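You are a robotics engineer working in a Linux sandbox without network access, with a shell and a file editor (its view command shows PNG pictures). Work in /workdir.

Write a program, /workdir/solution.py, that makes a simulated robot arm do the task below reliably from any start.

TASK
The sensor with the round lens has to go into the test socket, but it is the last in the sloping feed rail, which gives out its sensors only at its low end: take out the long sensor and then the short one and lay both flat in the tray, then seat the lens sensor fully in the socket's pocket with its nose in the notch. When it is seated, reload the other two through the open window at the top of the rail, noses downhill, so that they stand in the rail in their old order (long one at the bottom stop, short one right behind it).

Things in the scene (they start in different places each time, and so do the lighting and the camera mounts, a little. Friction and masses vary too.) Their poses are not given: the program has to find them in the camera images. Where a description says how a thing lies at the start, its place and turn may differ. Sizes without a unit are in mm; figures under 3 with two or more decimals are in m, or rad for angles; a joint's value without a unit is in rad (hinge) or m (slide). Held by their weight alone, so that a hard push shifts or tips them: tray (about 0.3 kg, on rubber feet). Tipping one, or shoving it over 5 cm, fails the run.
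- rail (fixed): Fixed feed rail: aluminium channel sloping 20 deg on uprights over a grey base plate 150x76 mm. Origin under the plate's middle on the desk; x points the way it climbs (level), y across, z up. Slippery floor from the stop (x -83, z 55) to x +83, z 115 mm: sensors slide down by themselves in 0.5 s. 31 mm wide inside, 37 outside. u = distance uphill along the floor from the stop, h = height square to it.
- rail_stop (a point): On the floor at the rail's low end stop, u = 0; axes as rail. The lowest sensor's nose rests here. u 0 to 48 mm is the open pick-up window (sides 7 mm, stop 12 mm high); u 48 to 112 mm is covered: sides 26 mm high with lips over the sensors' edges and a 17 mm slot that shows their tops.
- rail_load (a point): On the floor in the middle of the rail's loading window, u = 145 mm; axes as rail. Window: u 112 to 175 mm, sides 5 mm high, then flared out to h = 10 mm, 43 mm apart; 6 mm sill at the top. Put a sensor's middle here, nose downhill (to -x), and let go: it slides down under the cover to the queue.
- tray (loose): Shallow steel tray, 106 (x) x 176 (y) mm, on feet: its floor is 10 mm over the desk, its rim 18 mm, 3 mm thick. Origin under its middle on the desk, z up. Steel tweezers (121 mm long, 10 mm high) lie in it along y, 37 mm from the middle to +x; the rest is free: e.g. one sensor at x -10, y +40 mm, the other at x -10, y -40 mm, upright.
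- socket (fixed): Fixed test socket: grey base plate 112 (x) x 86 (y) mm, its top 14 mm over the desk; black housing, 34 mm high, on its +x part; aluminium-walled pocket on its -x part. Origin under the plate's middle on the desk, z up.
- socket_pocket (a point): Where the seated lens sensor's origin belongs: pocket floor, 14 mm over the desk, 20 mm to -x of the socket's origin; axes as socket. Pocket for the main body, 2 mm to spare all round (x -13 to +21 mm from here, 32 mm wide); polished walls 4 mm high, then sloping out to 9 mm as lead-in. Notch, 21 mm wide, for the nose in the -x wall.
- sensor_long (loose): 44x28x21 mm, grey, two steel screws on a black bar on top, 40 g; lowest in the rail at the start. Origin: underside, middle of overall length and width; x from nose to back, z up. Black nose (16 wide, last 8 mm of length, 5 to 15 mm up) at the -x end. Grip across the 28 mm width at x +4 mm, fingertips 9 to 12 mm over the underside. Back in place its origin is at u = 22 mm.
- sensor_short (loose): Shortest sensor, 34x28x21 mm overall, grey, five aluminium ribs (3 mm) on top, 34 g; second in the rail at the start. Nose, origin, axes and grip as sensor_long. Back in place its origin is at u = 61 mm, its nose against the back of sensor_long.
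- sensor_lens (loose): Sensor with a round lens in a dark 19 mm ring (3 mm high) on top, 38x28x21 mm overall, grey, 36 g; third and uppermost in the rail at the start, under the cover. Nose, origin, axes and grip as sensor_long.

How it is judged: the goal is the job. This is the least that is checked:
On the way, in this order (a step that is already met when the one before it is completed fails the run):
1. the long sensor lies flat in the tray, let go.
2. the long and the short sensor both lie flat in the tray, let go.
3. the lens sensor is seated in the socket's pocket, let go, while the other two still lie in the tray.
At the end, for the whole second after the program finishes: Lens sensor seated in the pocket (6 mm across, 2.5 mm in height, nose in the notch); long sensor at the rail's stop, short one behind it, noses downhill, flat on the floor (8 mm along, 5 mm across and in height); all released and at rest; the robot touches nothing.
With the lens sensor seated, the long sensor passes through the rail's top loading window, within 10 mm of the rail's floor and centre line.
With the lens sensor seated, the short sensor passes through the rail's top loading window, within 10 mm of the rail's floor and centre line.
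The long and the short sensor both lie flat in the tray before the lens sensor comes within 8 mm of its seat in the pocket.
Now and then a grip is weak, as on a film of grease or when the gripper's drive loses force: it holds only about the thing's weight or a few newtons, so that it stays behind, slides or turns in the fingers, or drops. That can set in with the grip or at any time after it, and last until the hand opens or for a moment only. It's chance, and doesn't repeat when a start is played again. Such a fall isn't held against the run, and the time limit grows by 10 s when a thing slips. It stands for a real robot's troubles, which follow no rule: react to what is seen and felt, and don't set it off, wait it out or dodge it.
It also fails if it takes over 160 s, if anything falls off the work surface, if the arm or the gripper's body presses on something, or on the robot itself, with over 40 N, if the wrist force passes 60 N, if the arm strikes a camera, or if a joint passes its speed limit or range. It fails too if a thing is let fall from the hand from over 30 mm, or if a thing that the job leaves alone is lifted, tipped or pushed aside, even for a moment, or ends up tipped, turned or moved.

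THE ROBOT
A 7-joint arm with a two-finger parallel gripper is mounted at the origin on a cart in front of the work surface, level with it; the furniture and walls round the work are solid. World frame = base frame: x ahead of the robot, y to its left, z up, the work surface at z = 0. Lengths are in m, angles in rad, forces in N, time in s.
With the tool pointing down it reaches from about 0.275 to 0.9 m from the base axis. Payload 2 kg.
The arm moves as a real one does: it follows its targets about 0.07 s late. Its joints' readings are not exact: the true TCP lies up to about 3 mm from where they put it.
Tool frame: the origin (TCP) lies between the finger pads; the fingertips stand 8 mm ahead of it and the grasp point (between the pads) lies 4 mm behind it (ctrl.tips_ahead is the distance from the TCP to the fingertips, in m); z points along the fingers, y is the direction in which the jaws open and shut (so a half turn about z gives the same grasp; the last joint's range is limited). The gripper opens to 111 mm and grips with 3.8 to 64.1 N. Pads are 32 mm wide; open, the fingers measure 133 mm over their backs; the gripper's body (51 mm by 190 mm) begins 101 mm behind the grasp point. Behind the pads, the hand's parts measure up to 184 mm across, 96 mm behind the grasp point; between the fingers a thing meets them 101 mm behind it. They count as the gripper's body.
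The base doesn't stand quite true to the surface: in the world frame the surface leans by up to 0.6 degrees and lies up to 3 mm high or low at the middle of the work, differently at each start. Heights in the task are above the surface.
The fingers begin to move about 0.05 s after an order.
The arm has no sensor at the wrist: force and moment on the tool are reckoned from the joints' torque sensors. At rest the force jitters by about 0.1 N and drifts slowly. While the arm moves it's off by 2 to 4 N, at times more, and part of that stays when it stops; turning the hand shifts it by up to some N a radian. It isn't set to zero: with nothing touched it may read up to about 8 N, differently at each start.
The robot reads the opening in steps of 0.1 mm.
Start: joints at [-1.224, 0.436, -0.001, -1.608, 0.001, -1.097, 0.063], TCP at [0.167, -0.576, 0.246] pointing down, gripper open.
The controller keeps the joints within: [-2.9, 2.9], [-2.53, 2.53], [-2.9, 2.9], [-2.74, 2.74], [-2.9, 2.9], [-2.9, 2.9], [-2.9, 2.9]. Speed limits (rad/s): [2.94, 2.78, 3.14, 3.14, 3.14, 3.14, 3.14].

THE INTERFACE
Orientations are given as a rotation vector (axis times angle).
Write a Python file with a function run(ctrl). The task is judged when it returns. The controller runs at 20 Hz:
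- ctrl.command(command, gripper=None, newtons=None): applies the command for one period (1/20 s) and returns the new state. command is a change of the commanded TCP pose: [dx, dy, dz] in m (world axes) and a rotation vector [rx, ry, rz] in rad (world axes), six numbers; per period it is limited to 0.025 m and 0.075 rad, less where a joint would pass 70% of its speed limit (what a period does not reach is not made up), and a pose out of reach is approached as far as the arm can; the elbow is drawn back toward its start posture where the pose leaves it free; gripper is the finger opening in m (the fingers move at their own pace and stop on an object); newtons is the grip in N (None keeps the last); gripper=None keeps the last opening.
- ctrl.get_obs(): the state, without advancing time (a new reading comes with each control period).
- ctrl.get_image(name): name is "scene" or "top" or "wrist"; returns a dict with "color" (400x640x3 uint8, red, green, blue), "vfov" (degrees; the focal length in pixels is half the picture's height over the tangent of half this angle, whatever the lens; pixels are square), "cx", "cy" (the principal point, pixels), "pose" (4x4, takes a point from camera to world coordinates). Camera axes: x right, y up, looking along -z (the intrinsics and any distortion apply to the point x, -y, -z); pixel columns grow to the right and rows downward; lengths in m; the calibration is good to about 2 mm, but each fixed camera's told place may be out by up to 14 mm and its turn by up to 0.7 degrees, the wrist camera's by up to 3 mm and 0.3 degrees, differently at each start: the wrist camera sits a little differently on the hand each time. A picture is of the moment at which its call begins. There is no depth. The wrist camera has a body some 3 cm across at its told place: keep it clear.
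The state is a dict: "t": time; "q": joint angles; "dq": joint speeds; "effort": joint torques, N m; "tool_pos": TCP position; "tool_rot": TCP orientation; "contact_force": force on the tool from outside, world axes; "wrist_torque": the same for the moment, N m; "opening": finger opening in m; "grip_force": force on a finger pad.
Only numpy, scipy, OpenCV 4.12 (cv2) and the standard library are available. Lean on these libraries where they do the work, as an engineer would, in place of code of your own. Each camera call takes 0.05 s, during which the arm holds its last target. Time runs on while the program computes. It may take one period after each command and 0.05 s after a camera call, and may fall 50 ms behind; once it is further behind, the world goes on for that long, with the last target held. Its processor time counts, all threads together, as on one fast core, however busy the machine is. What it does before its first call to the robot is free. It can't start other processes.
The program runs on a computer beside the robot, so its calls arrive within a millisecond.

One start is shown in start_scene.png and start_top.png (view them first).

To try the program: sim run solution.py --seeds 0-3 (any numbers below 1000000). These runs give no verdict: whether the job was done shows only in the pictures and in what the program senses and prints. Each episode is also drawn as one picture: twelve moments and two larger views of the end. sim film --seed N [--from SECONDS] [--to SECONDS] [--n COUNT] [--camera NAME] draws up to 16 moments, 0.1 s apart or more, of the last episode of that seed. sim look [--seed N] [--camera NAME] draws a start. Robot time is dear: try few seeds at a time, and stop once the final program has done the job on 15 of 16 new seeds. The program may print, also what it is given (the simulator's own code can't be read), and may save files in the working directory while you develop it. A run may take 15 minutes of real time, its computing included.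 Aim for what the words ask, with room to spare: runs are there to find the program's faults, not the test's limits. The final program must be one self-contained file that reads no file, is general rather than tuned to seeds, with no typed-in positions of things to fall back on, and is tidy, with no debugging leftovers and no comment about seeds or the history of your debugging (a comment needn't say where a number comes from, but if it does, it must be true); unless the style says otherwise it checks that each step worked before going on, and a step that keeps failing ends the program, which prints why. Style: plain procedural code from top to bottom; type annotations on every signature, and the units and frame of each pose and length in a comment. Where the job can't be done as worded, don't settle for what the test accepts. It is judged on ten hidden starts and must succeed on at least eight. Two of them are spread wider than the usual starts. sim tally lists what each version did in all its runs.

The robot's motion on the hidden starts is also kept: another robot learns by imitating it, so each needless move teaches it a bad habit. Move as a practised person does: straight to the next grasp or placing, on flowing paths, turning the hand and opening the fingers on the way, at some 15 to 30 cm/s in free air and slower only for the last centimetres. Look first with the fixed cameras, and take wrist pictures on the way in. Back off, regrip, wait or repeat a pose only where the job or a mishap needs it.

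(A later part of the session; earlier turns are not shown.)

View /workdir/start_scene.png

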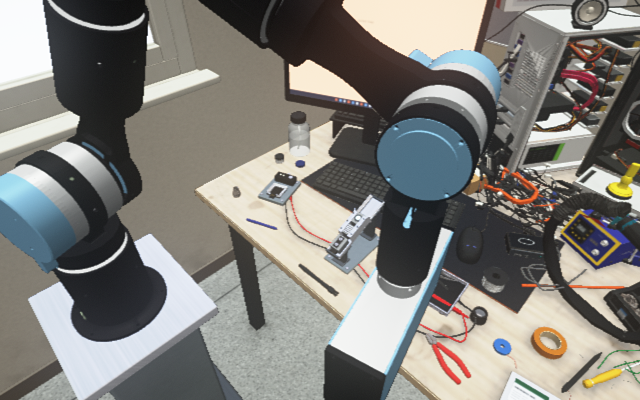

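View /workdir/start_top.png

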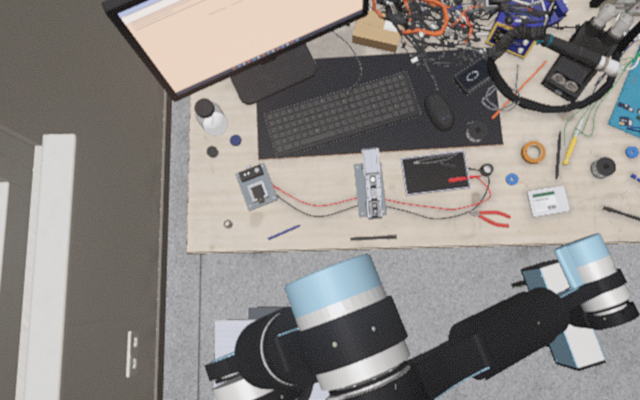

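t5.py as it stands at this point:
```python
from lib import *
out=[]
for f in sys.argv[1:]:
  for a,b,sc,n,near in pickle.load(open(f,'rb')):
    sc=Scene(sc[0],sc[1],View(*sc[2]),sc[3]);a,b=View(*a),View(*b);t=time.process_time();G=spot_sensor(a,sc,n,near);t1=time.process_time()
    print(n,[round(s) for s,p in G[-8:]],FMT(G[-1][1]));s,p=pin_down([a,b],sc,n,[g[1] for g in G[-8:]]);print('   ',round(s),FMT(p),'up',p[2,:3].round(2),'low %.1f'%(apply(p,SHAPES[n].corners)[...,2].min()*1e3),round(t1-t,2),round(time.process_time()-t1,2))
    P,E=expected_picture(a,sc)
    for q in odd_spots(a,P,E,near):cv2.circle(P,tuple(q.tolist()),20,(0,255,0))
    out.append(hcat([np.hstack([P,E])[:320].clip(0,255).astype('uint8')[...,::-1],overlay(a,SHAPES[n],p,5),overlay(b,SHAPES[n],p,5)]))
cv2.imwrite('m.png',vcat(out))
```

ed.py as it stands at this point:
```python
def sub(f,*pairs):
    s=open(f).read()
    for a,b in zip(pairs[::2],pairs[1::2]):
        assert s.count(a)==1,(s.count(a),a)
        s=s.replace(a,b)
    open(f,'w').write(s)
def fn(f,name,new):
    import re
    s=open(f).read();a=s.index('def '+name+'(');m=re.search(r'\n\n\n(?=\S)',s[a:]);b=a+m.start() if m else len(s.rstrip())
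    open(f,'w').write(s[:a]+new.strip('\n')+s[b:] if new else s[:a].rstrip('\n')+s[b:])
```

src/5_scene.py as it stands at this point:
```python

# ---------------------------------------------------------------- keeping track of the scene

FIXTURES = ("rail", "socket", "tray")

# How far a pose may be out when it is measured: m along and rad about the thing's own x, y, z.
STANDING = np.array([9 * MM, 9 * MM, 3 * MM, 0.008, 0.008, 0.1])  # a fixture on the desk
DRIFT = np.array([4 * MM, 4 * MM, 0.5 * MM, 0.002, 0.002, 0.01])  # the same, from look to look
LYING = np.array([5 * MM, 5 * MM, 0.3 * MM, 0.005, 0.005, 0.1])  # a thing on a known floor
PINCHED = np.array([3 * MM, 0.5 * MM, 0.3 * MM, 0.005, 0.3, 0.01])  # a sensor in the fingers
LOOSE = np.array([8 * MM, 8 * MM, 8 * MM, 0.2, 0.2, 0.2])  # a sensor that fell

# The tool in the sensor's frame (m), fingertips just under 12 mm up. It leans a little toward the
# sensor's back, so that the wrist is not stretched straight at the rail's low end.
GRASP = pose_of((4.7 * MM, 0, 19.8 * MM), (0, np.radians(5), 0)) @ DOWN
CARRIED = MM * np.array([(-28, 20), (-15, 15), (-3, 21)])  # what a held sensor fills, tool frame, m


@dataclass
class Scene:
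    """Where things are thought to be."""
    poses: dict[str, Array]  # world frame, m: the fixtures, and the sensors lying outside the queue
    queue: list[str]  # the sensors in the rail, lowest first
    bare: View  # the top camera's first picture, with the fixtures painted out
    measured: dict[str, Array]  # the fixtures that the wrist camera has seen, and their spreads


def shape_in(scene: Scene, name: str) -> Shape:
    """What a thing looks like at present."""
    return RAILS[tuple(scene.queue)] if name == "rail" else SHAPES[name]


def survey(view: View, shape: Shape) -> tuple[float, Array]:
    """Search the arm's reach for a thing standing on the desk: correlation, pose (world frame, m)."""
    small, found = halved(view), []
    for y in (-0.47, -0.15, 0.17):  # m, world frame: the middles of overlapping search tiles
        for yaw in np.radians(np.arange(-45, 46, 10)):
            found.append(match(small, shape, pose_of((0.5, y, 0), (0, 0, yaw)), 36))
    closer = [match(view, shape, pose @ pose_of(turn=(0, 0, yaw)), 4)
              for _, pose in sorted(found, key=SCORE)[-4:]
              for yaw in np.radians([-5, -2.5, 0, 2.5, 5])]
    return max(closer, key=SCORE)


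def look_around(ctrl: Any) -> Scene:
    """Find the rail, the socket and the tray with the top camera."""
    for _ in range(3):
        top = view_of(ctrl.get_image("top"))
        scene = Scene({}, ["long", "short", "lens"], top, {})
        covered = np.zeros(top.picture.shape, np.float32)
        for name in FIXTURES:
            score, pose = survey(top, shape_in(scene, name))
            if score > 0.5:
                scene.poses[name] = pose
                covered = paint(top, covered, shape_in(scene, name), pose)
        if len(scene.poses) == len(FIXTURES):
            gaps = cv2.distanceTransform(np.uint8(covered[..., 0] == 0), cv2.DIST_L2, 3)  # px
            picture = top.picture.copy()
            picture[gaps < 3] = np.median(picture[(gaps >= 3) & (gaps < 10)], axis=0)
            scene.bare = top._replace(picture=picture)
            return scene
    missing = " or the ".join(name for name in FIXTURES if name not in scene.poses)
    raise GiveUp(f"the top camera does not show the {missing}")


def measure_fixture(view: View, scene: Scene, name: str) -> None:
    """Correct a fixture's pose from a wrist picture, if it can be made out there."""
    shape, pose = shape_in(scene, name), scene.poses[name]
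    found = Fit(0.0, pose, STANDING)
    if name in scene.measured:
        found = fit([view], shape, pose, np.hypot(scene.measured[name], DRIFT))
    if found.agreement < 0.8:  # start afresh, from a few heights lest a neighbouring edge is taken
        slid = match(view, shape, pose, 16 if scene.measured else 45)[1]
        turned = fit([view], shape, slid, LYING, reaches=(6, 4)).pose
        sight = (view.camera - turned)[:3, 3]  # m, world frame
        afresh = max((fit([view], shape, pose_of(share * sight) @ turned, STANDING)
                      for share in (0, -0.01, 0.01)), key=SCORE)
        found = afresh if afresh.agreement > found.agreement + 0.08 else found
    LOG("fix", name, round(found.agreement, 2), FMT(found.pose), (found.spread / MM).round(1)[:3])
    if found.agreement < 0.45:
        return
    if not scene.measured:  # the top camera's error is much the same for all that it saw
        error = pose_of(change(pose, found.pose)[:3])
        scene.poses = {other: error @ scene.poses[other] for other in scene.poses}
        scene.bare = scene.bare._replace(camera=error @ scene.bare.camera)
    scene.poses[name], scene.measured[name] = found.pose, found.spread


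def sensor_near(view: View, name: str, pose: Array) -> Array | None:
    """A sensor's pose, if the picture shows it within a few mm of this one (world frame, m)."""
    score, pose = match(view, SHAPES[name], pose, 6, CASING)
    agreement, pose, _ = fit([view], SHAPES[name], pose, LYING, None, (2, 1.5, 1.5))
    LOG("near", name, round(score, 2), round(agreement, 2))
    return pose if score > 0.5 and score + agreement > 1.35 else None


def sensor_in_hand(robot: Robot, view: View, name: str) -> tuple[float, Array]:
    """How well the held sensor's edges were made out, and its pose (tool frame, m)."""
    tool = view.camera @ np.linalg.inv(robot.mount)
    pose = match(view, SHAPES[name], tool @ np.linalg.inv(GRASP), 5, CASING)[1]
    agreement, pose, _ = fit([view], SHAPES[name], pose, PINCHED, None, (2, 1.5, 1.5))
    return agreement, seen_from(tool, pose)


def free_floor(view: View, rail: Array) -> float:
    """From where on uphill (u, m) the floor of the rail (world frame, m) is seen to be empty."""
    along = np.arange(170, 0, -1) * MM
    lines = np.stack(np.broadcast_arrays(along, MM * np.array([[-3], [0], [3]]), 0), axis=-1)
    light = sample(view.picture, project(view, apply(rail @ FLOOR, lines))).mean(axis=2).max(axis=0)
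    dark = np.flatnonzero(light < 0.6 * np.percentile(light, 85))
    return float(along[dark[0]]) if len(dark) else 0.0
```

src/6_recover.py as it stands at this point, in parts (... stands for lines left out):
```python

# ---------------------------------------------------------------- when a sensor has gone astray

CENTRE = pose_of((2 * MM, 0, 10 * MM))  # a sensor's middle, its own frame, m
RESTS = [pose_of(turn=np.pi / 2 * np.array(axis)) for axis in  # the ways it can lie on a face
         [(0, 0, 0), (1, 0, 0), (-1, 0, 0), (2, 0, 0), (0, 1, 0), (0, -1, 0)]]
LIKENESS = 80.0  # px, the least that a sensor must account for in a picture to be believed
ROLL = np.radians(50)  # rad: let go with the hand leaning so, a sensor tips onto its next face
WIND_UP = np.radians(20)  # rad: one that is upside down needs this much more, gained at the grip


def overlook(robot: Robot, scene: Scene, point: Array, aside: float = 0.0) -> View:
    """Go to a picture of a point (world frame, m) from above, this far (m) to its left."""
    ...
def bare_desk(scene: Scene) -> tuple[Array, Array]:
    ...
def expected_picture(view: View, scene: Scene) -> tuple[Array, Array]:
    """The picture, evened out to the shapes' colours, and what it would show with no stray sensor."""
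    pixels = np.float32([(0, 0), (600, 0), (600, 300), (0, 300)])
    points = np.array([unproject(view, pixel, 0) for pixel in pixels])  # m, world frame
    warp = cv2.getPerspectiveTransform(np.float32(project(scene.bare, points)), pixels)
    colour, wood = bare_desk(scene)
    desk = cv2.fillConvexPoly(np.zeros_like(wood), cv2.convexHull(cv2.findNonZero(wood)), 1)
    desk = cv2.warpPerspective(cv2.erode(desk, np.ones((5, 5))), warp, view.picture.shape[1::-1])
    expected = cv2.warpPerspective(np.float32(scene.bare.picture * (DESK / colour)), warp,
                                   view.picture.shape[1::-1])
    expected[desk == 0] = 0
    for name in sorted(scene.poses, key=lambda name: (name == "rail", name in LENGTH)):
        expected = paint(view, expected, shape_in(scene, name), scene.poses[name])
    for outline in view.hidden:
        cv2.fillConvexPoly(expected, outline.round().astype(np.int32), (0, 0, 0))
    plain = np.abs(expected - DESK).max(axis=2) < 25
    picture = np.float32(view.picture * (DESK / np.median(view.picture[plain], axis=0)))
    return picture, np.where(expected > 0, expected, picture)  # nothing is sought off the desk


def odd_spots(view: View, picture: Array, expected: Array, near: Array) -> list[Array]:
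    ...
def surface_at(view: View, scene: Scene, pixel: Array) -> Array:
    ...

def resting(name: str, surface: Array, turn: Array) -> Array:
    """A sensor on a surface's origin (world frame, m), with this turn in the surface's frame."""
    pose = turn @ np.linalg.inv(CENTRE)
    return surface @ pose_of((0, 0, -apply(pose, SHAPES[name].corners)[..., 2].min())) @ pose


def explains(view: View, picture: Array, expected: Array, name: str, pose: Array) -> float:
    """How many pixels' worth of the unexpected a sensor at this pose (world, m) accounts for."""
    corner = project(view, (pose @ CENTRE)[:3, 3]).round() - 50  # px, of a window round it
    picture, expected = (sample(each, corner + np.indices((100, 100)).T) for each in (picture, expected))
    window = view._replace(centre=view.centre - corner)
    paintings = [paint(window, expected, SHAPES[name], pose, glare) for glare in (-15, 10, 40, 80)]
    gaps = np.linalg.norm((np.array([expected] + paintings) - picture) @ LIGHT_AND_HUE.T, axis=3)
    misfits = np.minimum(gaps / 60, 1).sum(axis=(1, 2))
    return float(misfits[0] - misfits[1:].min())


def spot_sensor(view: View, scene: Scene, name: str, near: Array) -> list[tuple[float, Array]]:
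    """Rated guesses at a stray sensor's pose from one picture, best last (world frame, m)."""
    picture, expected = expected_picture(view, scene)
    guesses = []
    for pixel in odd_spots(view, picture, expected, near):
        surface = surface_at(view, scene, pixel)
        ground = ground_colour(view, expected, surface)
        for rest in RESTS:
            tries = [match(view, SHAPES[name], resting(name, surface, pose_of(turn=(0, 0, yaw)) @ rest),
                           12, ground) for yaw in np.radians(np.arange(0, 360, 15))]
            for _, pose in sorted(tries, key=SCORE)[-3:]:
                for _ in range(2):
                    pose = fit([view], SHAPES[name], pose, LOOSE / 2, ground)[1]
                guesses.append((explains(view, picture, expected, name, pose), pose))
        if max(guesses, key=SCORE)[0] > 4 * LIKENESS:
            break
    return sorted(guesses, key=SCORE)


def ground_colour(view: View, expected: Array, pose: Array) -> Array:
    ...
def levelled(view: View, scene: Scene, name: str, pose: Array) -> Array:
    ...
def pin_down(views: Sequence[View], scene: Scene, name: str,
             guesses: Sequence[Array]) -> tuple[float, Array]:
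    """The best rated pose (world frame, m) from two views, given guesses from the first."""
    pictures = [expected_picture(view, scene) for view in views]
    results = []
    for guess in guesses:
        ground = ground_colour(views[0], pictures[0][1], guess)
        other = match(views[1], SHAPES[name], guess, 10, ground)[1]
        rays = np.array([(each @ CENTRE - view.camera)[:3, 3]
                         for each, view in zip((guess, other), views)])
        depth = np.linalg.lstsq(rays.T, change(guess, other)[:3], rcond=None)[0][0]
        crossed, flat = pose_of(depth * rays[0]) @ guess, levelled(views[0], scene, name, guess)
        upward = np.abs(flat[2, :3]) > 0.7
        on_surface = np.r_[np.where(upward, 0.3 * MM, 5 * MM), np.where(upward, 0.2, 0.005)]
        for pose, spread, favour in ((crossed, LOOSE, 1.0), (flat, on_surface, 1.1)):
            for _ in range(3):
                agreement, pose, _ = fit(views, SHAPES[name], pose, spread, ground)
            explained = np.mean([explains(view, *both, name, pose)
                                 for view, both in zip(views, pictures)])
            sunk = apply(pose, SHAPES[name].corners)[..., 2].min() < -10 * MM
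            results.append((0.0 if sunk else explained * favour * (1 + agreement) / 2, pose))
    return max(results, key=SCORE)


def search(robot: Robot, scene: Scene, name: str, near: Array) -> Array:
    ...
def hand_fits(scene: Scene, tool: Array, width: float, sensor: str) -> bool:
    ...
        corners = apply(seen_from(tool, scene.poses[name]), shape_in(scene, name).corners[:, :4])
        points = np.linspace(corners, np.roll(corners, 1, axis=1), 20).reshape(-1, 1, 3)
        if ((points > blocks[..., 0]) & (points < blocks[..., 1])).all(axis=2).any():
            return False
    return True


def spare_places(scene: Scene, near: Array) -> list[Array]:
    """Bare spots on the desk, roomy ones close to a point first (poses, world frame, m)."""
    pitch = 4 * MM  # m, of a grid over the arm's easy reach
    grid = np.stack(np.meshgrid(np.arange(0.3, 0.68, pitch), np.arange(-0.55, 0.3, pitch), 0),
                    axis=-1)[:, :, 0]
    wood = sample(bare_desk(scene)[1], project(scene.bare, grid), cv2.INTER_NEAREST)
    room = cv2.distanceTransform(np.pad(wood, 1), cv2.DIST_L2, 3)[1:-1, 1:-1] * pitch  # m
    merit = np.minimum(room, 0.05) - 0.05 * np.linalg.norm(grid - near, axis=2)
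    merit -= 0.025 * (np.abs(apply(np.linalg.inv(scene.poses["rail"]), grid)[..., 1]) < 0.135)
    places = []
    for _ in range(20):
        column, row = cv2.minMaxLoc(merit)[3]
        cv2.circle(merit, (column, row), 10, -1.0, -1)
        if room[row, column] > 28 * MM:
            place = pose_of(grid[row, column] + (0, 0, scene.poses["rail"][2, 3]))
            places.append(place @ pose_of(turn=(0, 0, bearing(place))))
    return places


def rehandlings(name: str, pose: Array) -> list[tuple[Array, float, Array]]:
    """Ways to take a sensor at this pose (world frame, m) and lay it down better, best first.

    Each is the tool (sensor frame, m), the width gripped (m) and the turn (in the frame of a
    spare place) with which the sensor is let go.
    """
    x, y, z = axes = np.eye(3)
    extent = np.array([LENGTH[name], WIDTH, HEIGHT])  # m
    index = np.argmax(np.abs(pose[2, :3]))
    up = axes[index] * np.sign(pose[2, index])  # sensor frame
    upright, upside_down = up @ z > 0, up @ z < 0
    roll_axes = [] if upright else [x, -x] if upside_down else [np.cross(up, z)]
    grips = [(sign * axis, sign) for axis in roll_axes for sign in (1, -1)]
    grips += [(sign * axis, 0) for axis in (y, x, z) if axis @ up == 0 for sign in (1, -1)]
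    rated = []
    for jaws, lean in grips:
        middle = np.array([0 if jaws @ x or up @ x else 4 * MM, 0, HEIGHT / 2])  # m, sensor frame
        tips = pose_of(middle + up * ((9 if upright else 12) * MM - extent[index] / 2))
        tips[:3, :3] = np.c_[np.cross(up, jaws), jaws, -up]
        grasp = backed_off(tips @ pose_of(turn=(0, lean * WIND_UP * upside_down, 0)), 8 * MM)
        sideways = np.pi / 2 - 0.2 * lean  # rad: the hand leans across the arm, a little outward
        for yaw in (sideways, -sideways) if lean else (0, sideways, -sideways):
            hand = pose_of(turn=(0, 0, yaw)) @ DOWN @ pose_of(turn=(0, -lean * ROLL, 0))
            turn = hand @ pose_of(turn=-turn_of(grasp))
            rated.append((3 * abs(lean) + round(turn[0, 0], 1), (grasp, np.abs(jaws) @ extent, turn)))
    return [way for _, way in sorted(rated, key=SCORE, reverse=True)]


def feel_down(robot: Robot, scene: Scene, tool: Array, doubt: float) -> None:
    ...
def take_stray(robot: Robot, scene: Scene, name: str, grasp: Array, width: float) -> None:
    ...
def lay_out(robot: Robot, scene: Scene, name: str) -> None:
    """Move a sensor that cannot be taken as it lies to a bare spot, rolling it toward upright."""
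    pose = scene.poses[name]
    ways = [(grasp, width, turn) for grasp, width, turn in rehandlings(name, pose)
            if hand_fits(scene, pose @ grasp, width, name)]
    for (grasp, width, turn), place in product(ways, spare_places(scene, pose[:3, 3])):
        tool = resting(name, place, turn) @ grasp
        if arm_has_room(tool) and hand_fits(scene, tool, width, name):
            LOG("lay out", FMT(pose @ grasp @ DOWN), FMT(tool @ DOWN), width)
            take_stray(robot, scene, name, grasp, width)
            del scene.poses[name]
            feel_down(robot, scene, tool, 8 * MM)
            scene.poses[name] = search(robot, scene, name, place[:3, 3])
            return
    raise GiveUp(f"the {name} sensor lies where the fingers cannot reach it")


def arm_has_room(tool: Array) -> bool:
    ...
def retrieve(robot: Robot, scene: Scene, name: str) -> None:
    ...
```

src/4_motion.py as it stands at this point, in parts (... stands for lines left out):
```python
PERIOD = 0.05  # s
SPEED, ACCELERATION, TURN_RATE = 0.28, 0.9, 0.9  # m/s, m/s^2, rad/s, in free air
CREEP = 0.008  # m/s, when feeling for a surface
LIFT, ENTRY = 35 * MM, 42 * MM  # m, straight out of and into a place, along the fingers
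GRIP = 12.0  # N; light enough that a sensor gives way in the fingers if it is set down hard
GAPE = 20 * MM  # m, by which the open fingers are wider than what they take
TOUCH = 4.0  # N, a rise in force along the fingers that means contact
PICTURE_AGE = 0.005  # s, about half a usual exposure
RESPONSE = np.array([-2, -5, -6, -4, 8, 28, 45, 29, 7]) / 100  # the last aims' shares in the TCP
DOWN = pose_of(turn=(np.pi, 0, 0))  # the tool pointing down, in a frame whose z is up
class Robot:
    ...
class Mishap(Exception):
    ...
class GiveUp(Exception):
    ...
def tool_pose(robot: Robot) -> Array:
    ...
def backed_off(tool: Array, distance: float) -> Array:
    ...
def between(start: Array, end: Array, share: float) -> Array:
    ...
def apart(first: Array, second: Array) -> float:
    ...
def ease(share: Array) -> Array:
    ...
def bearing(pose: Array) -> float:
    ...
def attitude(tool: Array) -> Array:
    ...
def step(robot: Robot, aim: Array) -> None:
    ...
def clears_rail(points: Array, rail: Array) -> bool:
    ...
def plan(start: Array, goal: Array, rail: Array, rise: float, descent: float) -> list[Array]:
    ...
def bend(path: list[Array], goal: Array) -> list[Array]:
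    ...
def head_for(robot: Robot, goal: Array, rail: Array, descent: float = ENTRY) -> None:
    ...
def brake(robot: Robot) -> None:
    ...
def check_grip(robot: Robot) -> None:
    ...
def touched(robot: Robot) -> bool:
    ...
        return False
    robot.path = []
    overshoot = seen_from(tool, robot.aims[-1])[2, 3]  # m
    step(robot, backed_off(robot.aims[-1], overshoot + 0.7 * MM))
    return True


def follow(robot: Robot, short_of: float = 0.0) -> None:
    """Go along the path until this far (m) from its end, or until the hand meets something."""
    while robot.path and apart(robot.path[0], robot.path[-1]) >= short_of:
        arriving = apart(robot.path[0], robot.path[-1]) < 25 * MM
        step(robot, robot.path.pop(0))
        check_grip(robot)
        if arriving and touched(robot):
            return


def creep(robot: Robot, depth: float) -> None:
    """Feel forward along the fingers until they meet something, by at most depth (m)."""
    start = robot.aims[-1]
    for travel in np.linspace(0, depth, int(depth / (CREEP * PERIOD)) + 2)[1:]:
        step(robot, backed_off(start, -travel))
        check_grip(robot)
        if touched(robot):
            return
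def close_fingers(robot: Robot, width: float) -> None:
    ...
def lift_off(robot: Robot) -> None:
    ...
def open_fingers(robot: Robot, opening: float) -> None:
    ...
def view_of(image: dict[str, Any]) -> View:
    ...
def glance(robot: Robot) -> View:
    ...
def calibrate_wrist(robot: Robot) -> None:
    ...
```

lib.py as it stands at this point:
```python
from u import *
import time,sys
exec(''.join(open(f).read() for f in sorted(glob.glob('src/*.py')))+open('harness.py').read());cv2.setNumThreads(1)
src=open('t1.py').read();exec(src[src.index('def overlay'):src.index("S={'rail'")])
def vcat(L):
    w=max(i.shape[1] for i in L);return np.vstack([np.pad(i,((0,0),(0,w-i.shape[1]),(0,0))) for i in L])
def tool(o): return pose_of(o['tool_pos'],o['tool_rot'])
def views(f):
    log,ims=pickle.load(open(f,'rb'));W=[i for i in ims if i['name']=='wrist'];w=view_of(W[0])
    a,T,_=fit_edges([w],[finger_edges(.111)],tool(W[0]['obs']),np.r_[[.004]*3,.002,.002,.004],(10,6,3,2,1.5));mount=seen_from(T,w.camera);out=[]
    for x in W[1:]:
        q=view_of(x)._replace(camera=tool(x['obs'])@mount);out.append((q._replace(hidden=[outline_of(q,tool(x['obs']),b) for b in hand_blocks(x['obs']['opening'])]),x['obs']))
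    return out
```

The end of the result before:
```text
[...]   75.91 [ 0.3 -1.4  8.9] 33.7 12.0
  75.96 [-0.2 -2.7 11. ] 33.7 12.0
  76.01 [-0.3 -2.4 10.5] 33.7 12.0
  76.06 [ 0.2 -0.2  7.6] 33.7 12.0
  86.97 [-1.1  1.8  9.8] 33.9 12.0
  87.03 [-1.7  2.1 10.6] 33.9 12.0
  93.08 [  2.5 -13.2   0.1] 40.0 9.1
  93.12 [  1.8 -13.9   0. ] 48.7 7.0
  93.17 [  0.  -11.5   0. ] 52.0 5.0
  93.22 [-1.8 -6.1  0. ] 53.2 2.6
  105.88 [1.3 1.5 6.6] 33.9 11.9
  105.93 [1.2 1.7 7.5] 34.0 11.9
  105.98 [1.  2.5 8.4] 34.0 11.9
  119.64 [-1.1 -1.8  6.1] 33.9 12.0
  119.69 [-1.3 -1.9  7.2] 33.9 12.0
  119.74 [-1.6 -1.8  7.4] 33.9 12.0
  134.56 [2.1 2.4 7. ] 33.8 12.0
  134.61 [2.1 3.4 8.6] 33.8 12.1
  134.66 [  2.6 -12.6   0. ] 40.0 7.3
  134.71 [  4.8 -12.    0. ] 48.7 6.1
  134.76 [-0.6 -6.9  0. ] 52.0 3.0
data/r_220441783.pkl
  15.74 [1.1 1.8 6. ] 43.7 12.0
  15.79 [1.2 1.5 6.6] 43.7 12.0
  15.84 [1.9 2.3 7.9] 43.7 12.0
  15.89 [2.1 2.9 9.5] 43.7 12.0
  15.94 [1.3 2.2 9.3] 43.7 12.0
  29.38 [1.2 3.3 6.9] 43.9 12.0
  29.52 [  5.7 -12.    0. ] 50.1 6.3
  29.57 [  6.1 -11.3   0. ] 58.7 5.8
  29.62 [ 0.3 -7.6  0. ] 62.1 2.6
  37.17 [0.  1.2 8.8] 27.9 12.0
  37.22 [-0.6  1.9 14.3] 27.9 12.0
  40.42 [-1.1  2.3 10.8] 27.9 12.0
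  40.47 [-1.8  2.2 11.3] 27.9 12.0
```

```bash
cd /workdir; python3 - <<'E'
import pickle
K=pickle.load(open('data/k_220623068.pkl','rb'));K2=pickle.load(open('data/k_220441783.pkl','rb'))
pickle.dump([K[1],K[6],K[8],K[10],K2[-1]],open('data/sel.pkl','wb'))
E
OMP_NUM_THREADS=1 OPENBLAS_NUM_THREADS=1 python3 t5.py data/sel.pkl
```

View /workdir/m.png

```text
long [155, 184, 201, 221, 246, 284, 358, 359] [ 529.3 -267.9    8.2] [ 14.9 120.5 119.5]
    445 [ 529.2 -267.5    9.2] [ 15.5 119.6 119.9] up [0.01 1.   0.  ] low -4.9 0.88 0.63
short [204, 209, 220, 262, 264, 285, 300, 326] [ 612.4 -108.5   10. ] [ 74.7 -58.5 -59.3]
    215 [ 531.8 -278.5   10. ] [ 15.4 119.9 120.4] up [0.01 1.   0.  ] low -4.1 1.78 0.6
short [234, 237, 244, 259, 281, 289, 310, 311] [ 372.5 -361.6   12.9] [-82.7  42.1 -41.4]
    366 [ 371.8 -361.3   11.2] [-83.   42.3 -41.1] up [-0.01 -1.   -0.01] low -3.2 2.85 0.55
short [165, 175, 210, 211, 223, 228, 318, 320] [ 367.2 -366.9   11. ] [-82.2  43.3 -42.5]
    362 [ 366.7 -366.6   11.2] [-82.5  43.6 -42.4] up [-0.01 -1.   -0.01] low -3.1 0.87 0.56
short [103, 130, 148, 184, 213, 216, 221, 334] [ 519.7 -349.6   13.1] [ 19.6 117.1 116.3]
    306 [ 519.4 -349.4   13.4] [ 20.7 116.7 116.7] up [ 0.01  1.   -0.  ] low -0.7 0.9 0.5
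```

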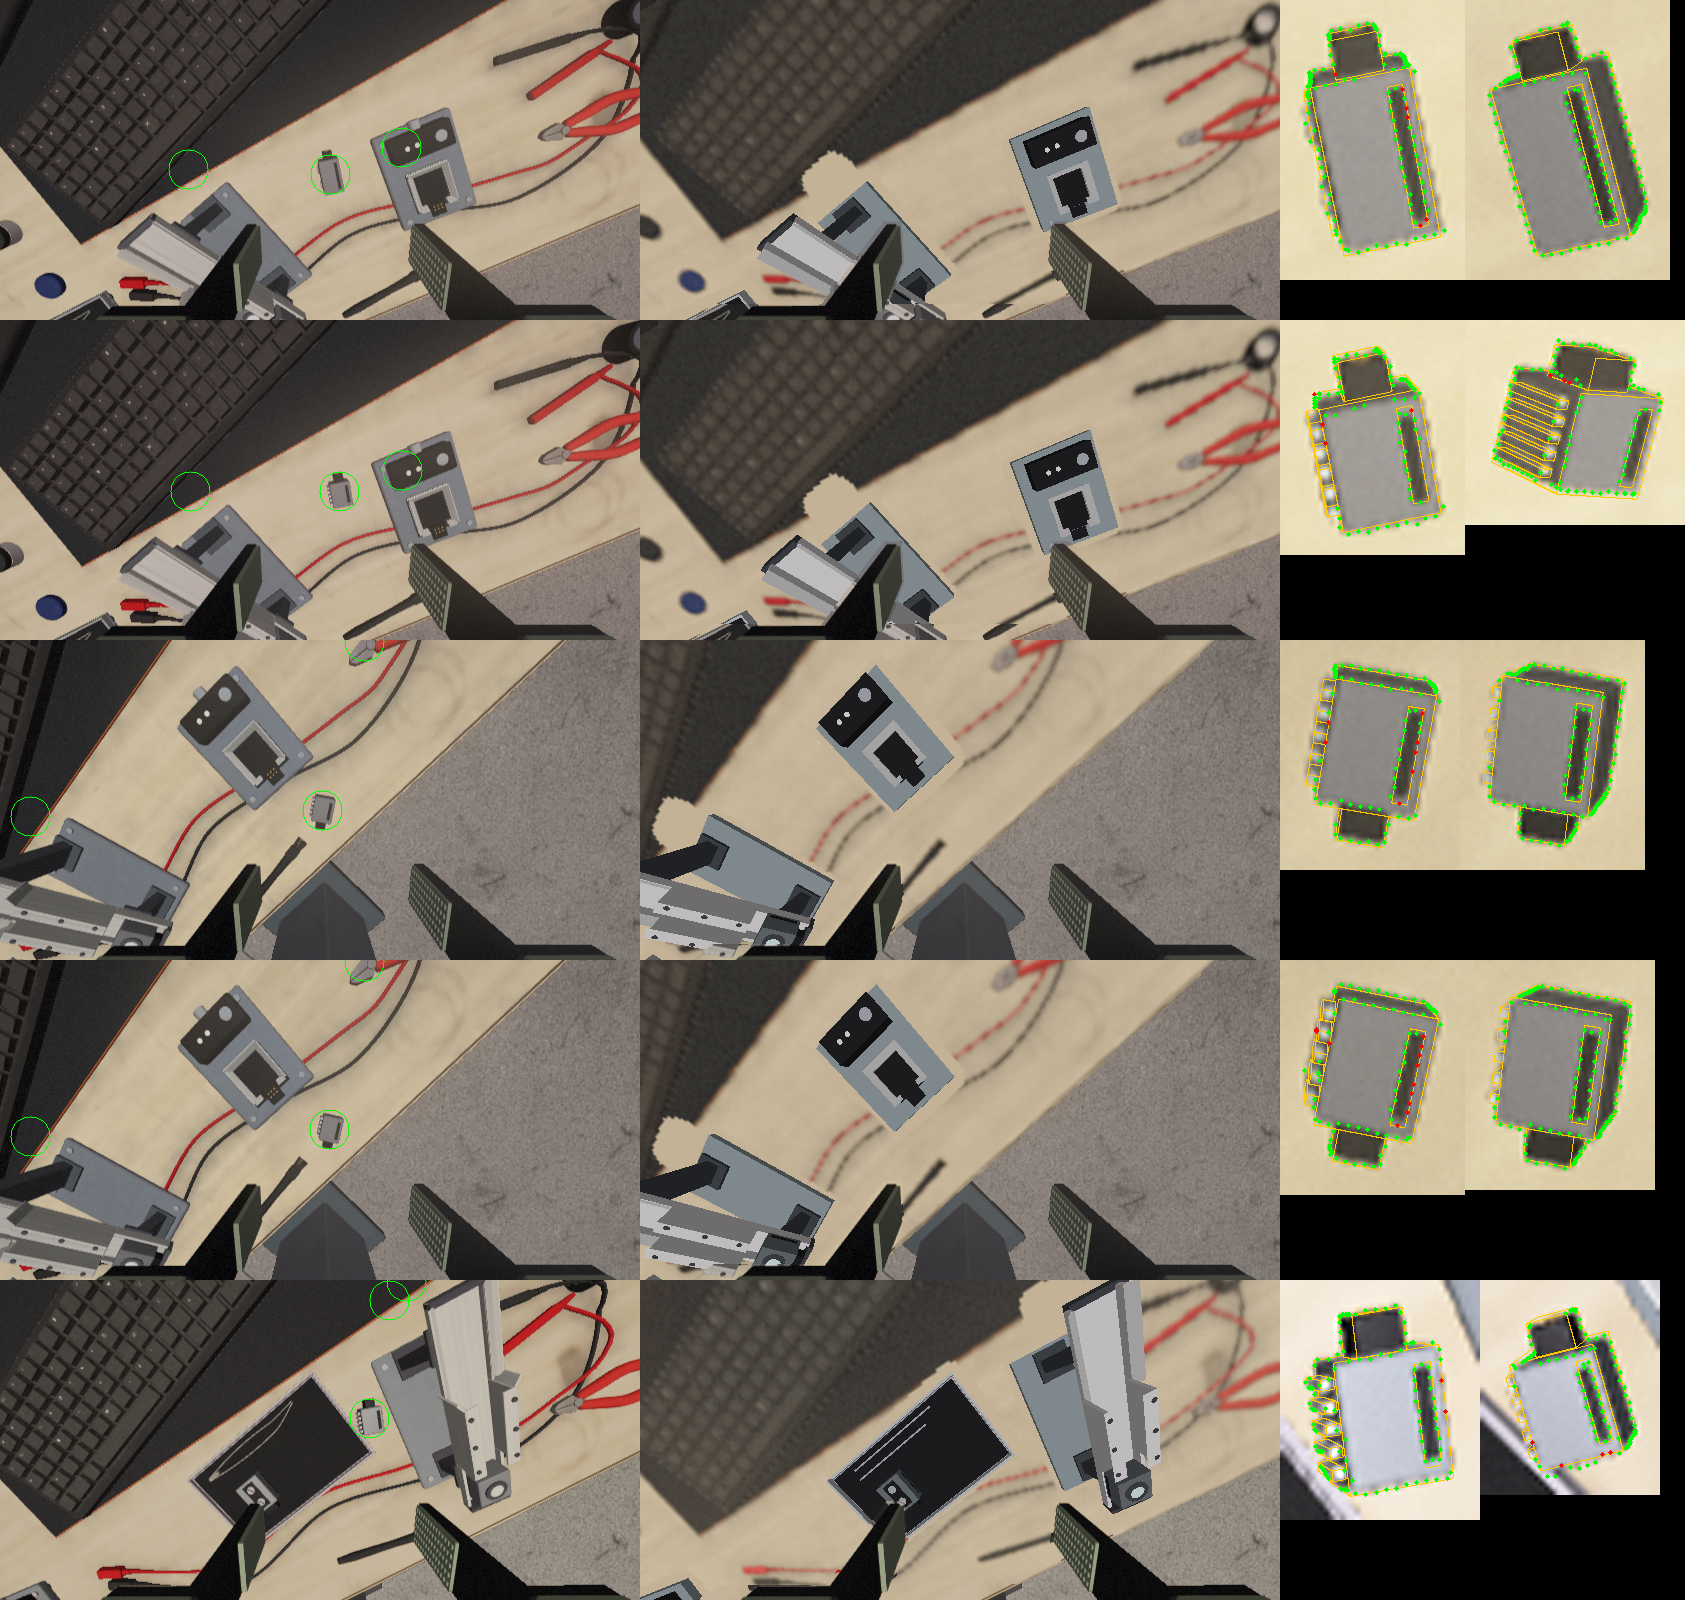

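```bash
cd /workdir; python3 - <<'E'
from ed import *
f='src/5_scene.py'
sub(f,'''            gaps = cv2.distanceTransform(np.uint8(covered[..., 0] == 0), cv2.DIST_L2, 3)  # px
            picture = top.picture.copy()
            picture[gaps < 3] = np.median(picture[(gaps >= 3) & (gaps < 10)], axis=0)
            scene.bare = top._replace(picture=picture)
''','',"                covered = paint(top, covered, shape_in(scene, name), pose)\n","","        covered = np.zeros(top.picture.shape, np.float32)\n","",
"    bare: View  # the top camera's first picture, with the fixtures painted out","    top: View  # the top camera's picture from the start",
"scene.bare = scene.bare._replace(camera=error @ scene.bare.camera)","scene.top = scene.top._replace(camera=error @ scene.top.camera)")
f='src/6_recover.py'
fn(f,'bare_desk','''
def desk_map(scene: Scene) -> tuple[Array, Array, Array]:
    """The top picture without the fixtures, and masks in it of the desk and of its bare parts."""
    covered = np.zeros(scene.top.picture.shape, np.float32)
    for name in FIXTURES:
        covered = paint(scene.top, covered, shape_in(scene, name), scene.poses[name])
    gaps = cv2.distanceTransform(np.uint8(covered[..., 0] == 0), cv2.DIST_L2, 3)  # px
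    colour = np.median(scene.top.picture[(gaps >= 4) & (gaps < 10)], axis=0)
    ratios = cv2.inpaint(scene.top.picture, np.uint8(gaps < 4), 3, cv2.INPAINT_TELEA) / colour
    smooth = cv2.blur(ratios, (3, 3))
    wood = (np.abs(smooth - 1).max(axis=2) < 0.2) & (np.ptp(smooth, axis=2) < 0.08) | (gaps < 4)
    _, patches, sizes, _ = cv2.connectedComponentsWithStats(np.uint8(wood), connectivity=4)
    wood = np.uint8(patches == 1 + np.argmax(sizes[1:, cv2.CC_STAT_AREA]))
    desk = cv2.fillConvexPoly(np.zeros_like(wood), cv2.convexHull(cv2.findNonZero(wood)), 1)
    return np.float32(ratios * DESK), cv2.erode(desk, np.ones((5, 5))), wood * (gaps > 0)
''')
s=open(f).read();a=s.index('    colour, wood = bare_desk');b=s.index('    expected[desk == 0]')
s=s[:a]+'''    expected, desk = (cv2.warpPerspective(each, warp, view.picture.shape[1::-1])
                      for each in desk_map(scene)[:2])
'''+s[b:];open(f,'w').write(s.replace('project(scene.bare, points)','project(scene.top, points)'))
fn(f,'explains','''
def explains(view: View, picture: Array, expected: Array, name: str, pose: Array) -> float:
    """How many pixels' worth of the unexpected a sensor at this pose (world, m) accounts for."""
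    corner = project(view, (pose @ CENTRE)[:3, 3]).round() - 50  # px, of a window round it
    picture, expected = (sample(each, corner + np.indices((100, 100)).T) for each in (picture, expected))
    window = view._replace(centre=view.centre - corner)
    paintings = [paint(window, expected, SHAPES[name], pose, glare) for glare in (-15, 10, 40, 80)]
    soft = np.array([cv2.GaussianBlur(each, (0, 0), 0.8) for each in [expected] + paintings])
    gaps = np.linalg.norm((soft - picture) @ LIGHT_AND_HUE.T, axis=3)
    misfits = np.minimum(gaps / 60, 1).sum(axis=(1, 2))
    return float(misfits[0] - misfits[1:].min())


def rating(view: View, picture: Array, expected: Array, name: str, pose: Array) -> float:
    """What a sensor at this pose (world frame, m) explains (px), less if its pattern is unlike."""
    likeness = match(view, SHAPES[name], pose, 0, ground_colour(view, expected, pose))[0]
    return explains(view, picture, expected, name, pose) * max(likeness, 0) ** 2
''')
fn(f,'spare_places','''
def spare_places(scene: Scene, near: Array) -> list[Array]:
    """Bare spots on the desk, roomy ones close to a point first (poses, world frame, m)."""
    pitch = 4 * MM  # m, of a grid over the arm's easy reach
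    grid = np.stack(np.meshgrid(np.arange(0.3, 0.68, pitch), np.arange(-0.6, 0.3, pitch), 0),
                    axis=-1)[:, :, 0]
    masks = [sample(mask, project(scene.top, grid), cv2.INTER_NEAREST) for mask in desk_map(scene)[1:]]
    from_edge, room = (cv2.distanceTransform(np.pad(mask, 1), cv2.DIST_L2, 3)[1:-1, 1:-1] * pitch
                       for mask in masks)  # m
    from_rail = np.abs(apply(np.linalg.inv(scene.poses["rail"]), grid)[..., 1])  # m
    merit = (np.minimum(room, 0.045) + 0.3 * np.minimum(from_edge, 0.1) + 0.02 * (from_rail > 0.135)
             - 0.03 * np.linalg.norm(grid - near, axis=2)) * (room > 28 * MM)
    places = []
    while len(places) < 20 and merit.max() > 0:
        column, row = cv2.minMaxLoc(merit)[3]
        cv2.circle(merit, (column, row), 10, 0, -1)
        place = pose_of(grid[row, column] + (0, 0, scene.poses["rail"][2, 3]))
        places.append(place @ pose_of(turn=(0, 0, bearing(place))))
    return places
''')
sub(f,'guesses.append((explains(','guesses.append((rating(','np.mean([explains(','np.mean([rating(','LIKENESS = 80.0','LIKENESS = 45.0',
'''    rated = []
    for jaws, lean in grips:
''','''    rated = []
    for (jaws, lean), higher, aside in product(grips, (0, 7 * MM), (0, 8 * MM, -8 * MM)):
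        if (lean and (higher or aside)) or (higher and jaws @ x and up @ z):
            continue  # a roll needs the plain grip, and a high one would miss the nose
''','* MM - extent[index] / 2))','* MM + higher - extent[index] / 2))','tips @ pose_of(turn=(0, lean','tips @ pose_of((aside, 0, 0), (0, lean',
'''            rated.append((3 * abs(lean) + round(turn[0, 0], 1), (grasp, np.abs(jaws) @ extent, turn)))''','''            merit = 3 * abs(lean) + turn[0, 0] - (higher + abs(aside)) / (10 * MM)
            rated.append((merit, (grasp, np.abs(jaws) @ (extent + 1.5 * MM * z), turn)))''')
fn('src/4_motion.py','follow','''
def follow(robot: Robot, short_of: float = 0.0) -> None:
    """Go along the path until this far (m) from its end, or until the hand meets something."""
    while robot.path:
        points = np.array(robot.path)[:, :3, 3]
        to_go = np.linalg.norm(points - points[-1], axis=1).max()  # m
        if to_go < short_of:
            return
        step(robot, robot.path.pop(0))
        check_grip(robot)
        if to_go < 25 * MM and touched(robot):
            return
''')
sub('harness.py','x[2].bare','x[2].top')
E
cat > t5.py <<'E'
from lib import *
out=[]
for f in sys.argv[1:]:
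  top=pickle.load(open(f.replace('k_','r_'),'rb'))[1][0]['color']
  for a,b,sc,n,near in pickle.load(open(f,'rb')):
    sc=Scene(sc[0],sc[1],View(*sc[2])._replace(picture=top),sc[3]);a,b=View(*a),View(*b);t=time.process_time();G=spot_sensor(a,sc,n,near);t1=time.process_time()
    s,p=pin_down([a,b],sc,n,[g[1] for g in G[-8:]]);t2=time.process_time();sc.poses[n]=p
    ways=[w for w in rehandlings(n,p) if hand_fits(sc,p@w[0],w[1],n)];pl=spare_places(sc,p[:3,3])
    print(n,[round(s) for s,p in G[-6:]],round(s),p[:2,3].round(3),'up',p[2,:3].round(2),'ways',len(ways),[q[:2,3].round(2).tolist() for q in pl[:3]],round(t1-t,1),round(t2-t1,1),round(time.process_time()-t2,1))
    out.append(overlay(a,SHAPES[n],p,4))
cv2.imwrite('m.png',vcat([hcat(out[i:i+8]) for i in range(0,len(out),8)]))
E
OMP_NUM_THREADS=1 OPENBLAS_NUM_THREADS=1 python3 t5.py data/k_220623068.pkl data/k_220441783.pkl data/k_219919873.pkl
```

View /workdir/m.png

```text
long [36, 45, 58, 82, 146, 148] 159 [ 0.424 -0.035] up [-0.03  0.11 -0.99] ways 47 [[0.52, -0.26], [0.44, 0.01], [0.48, -0.44]] 1.0 0.7 0.3
long [30, 36, 71, 83, 314, 321] 387 [ 0.529 -0.268] up [0.01 1.   0.  ] ways 58 [[0.53, -0.26], [0.48, -0.44], [0.44, 0.01]] 1.1 0.8 0.3
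long [86, 89, 137, 139, 450, 456] 534 [ 0.382 -0.356] up [-0.01 -0.    1.  ] ways 36 [[0.52, -0.26], [0.48, -0.44], [0.52, -0.43]] 0.9 0.7 0.2
long [89, 94, 139, 140, 451, 455] 537 [ 0.383 -0.356] up [-0.01 -0.    1.  ] ways 36 [[0.52, -0.26], [0.48, -0.44], [0.52, -0.43]] 0.9 0.7 0.2
long [78, 98, 131, 137, 470, 472] 538 [ 0.376 -0.36 ] up [-0.01  0.    1.  ] ways 36 [[0.52, -0.26], [0.48, -0.44], [0.52, -0.43]] 0.9 0.7 0.2
short [102, 127, 140, 200, 400, 400] 305 [ 0.512 -0.051] up [ 0.    0.01 -1.  ] ways 38 [[0.54, -0.26], [0.44, 0.01], [0.56, 0.06]] 1.0 0.7 0.3
short [46, 48, 50, 87, 222, 222] 151 [ 0.532 -0.278] up [0.01 1.   0.  ] ways 58 [[0.53, -0.26], [0.48, -0.44], [0.44, 0.01]] 0.9 0.6 0.3
short [60, 77, 196, 203, 370, 375] 401 [ 0.38  -0.358] up [-0.01 -0.01  1.  ] ways 36 [[0.53, -0.26], [0.48, -0.44], [0.52, -0.43]] 1.2 0.8 0.2
short [61, 62, 84, 88, 263, 265] 326 [ 0.372 -0.361] up [-0.01 -1.   -0.01] ways 58 [[0.53, -0.26], [0.48, -0.44], [0.52, -0.43]] 0.9 0.6 0.3
short [61, 74, 192, 345, 371, 373] 409 [ 0.365 -0.371] up [-0.01 -0.    1.  ] ways 36 [[0.53, -0.26], [0.48, -0.44], [0.52, -0.43]] 0.9 0.7 0.2
short [52, 56, 59, 89, 262, 265] 316 [ 0.367 -0.367] up [-0.01 -1.   -0.01] ways 58 [[0.53, -0.26], [0.48, -0.44], [0.52, -0.43]] 0.9 0.7 0.3
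long [115, 116, 149, 169, 382, 391] 322 [ 0.427 -0.278] up [-0.   -0.01 -1.  ] ways 49 [[0.5, -0.1], [0.54, -0.07], [0.44, 0.05]] 0.9 0.7 0.3
long [52, 60, 64, 75, 391, 402] 395 [ 0.383 -0.17 ] up [-0.01  1.   -0.  ] ways 58 [[0.5, -0.1], [0.52, -0.06], [0.44, 0.05]] 0.9 0.6 0.3
long [84, 118, 124, 147, 440, 443] 473 [ 0.377 -0.179] up [-0.01 -0.    1.  ] ways 36 [[0.5, -0.1], [0.52, -0.06], [0.44, 0.05]] 0.9 0.7 0.2
short [16, 32, 42, 54, 58, 198] 173 [ 0.519 -0.349] up [ 0.01  1.   -0.  ] ways 27 [[0.52, -0.1], [0.52, -0.06], [0.45, 0.05]] 1.0 0.8 0.3
long [116, 124, 137, 149, 479, 485] 317 [ 0.511 -0.118] up [ 0.    1.   -0.01] ways 52 [[0.51, -0.1], [0.53, -0.06], [0.57, 0.09]] 1.0 0.8 0.3
long [54, 63, 66, 69, 256, 256] 226 [ 0.512 -0.107] up [ 0.01  1.   -0.01] ways 58 [[0.51, -0.1], [0.53, -0.06], [0.57, 0.09]] 0.9 0.7 0.4
long [71, 83, 94, 124, 361, 363] 333 [ 0.512 -0.107] up [0.01 0.01 1.  ] ways 36 [[0.51, -0.1], [0.53, -0.06], [0.57, 0.09]] 1.0 0.6 0.2
lens [74, 118, 139, 151, 292, 295] 192 [ 0.517 -0.394] up [ 0.01 -1.    0.  ] ways 42 [[0.54, -0.37], [0.52, -0.1], [0.54, -0.06]] 1.5 0.6 0.4
lens [21, 35, 55, 56, 111, 114] 242 [ 0.535 -0.326] up [0.01 0.01 1.  ] ways 27 [[0.54, -0.37], [0.53, -0.1], [0.54, -0.06]] 2.2 0.7 0.3
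lens [19, 21, 55, 57, 111, 112] 227 [ 0.532 -0.325] up [0.   0.02 1.  ] ways 33 [[0.54, -0.37], [0.53, -0.1], [0.53, -0.06]] 2.5 0.8 0.2
long [111, 115, 115, 123, 443, 444] 440 [ 0.538 -0.029] up [ 0.    0.01 -1.  ] ways 49 [[0.54, -0.04], [0.54, -0.08], [0.57, 0.09]] 0.9 0.6 0.3
```

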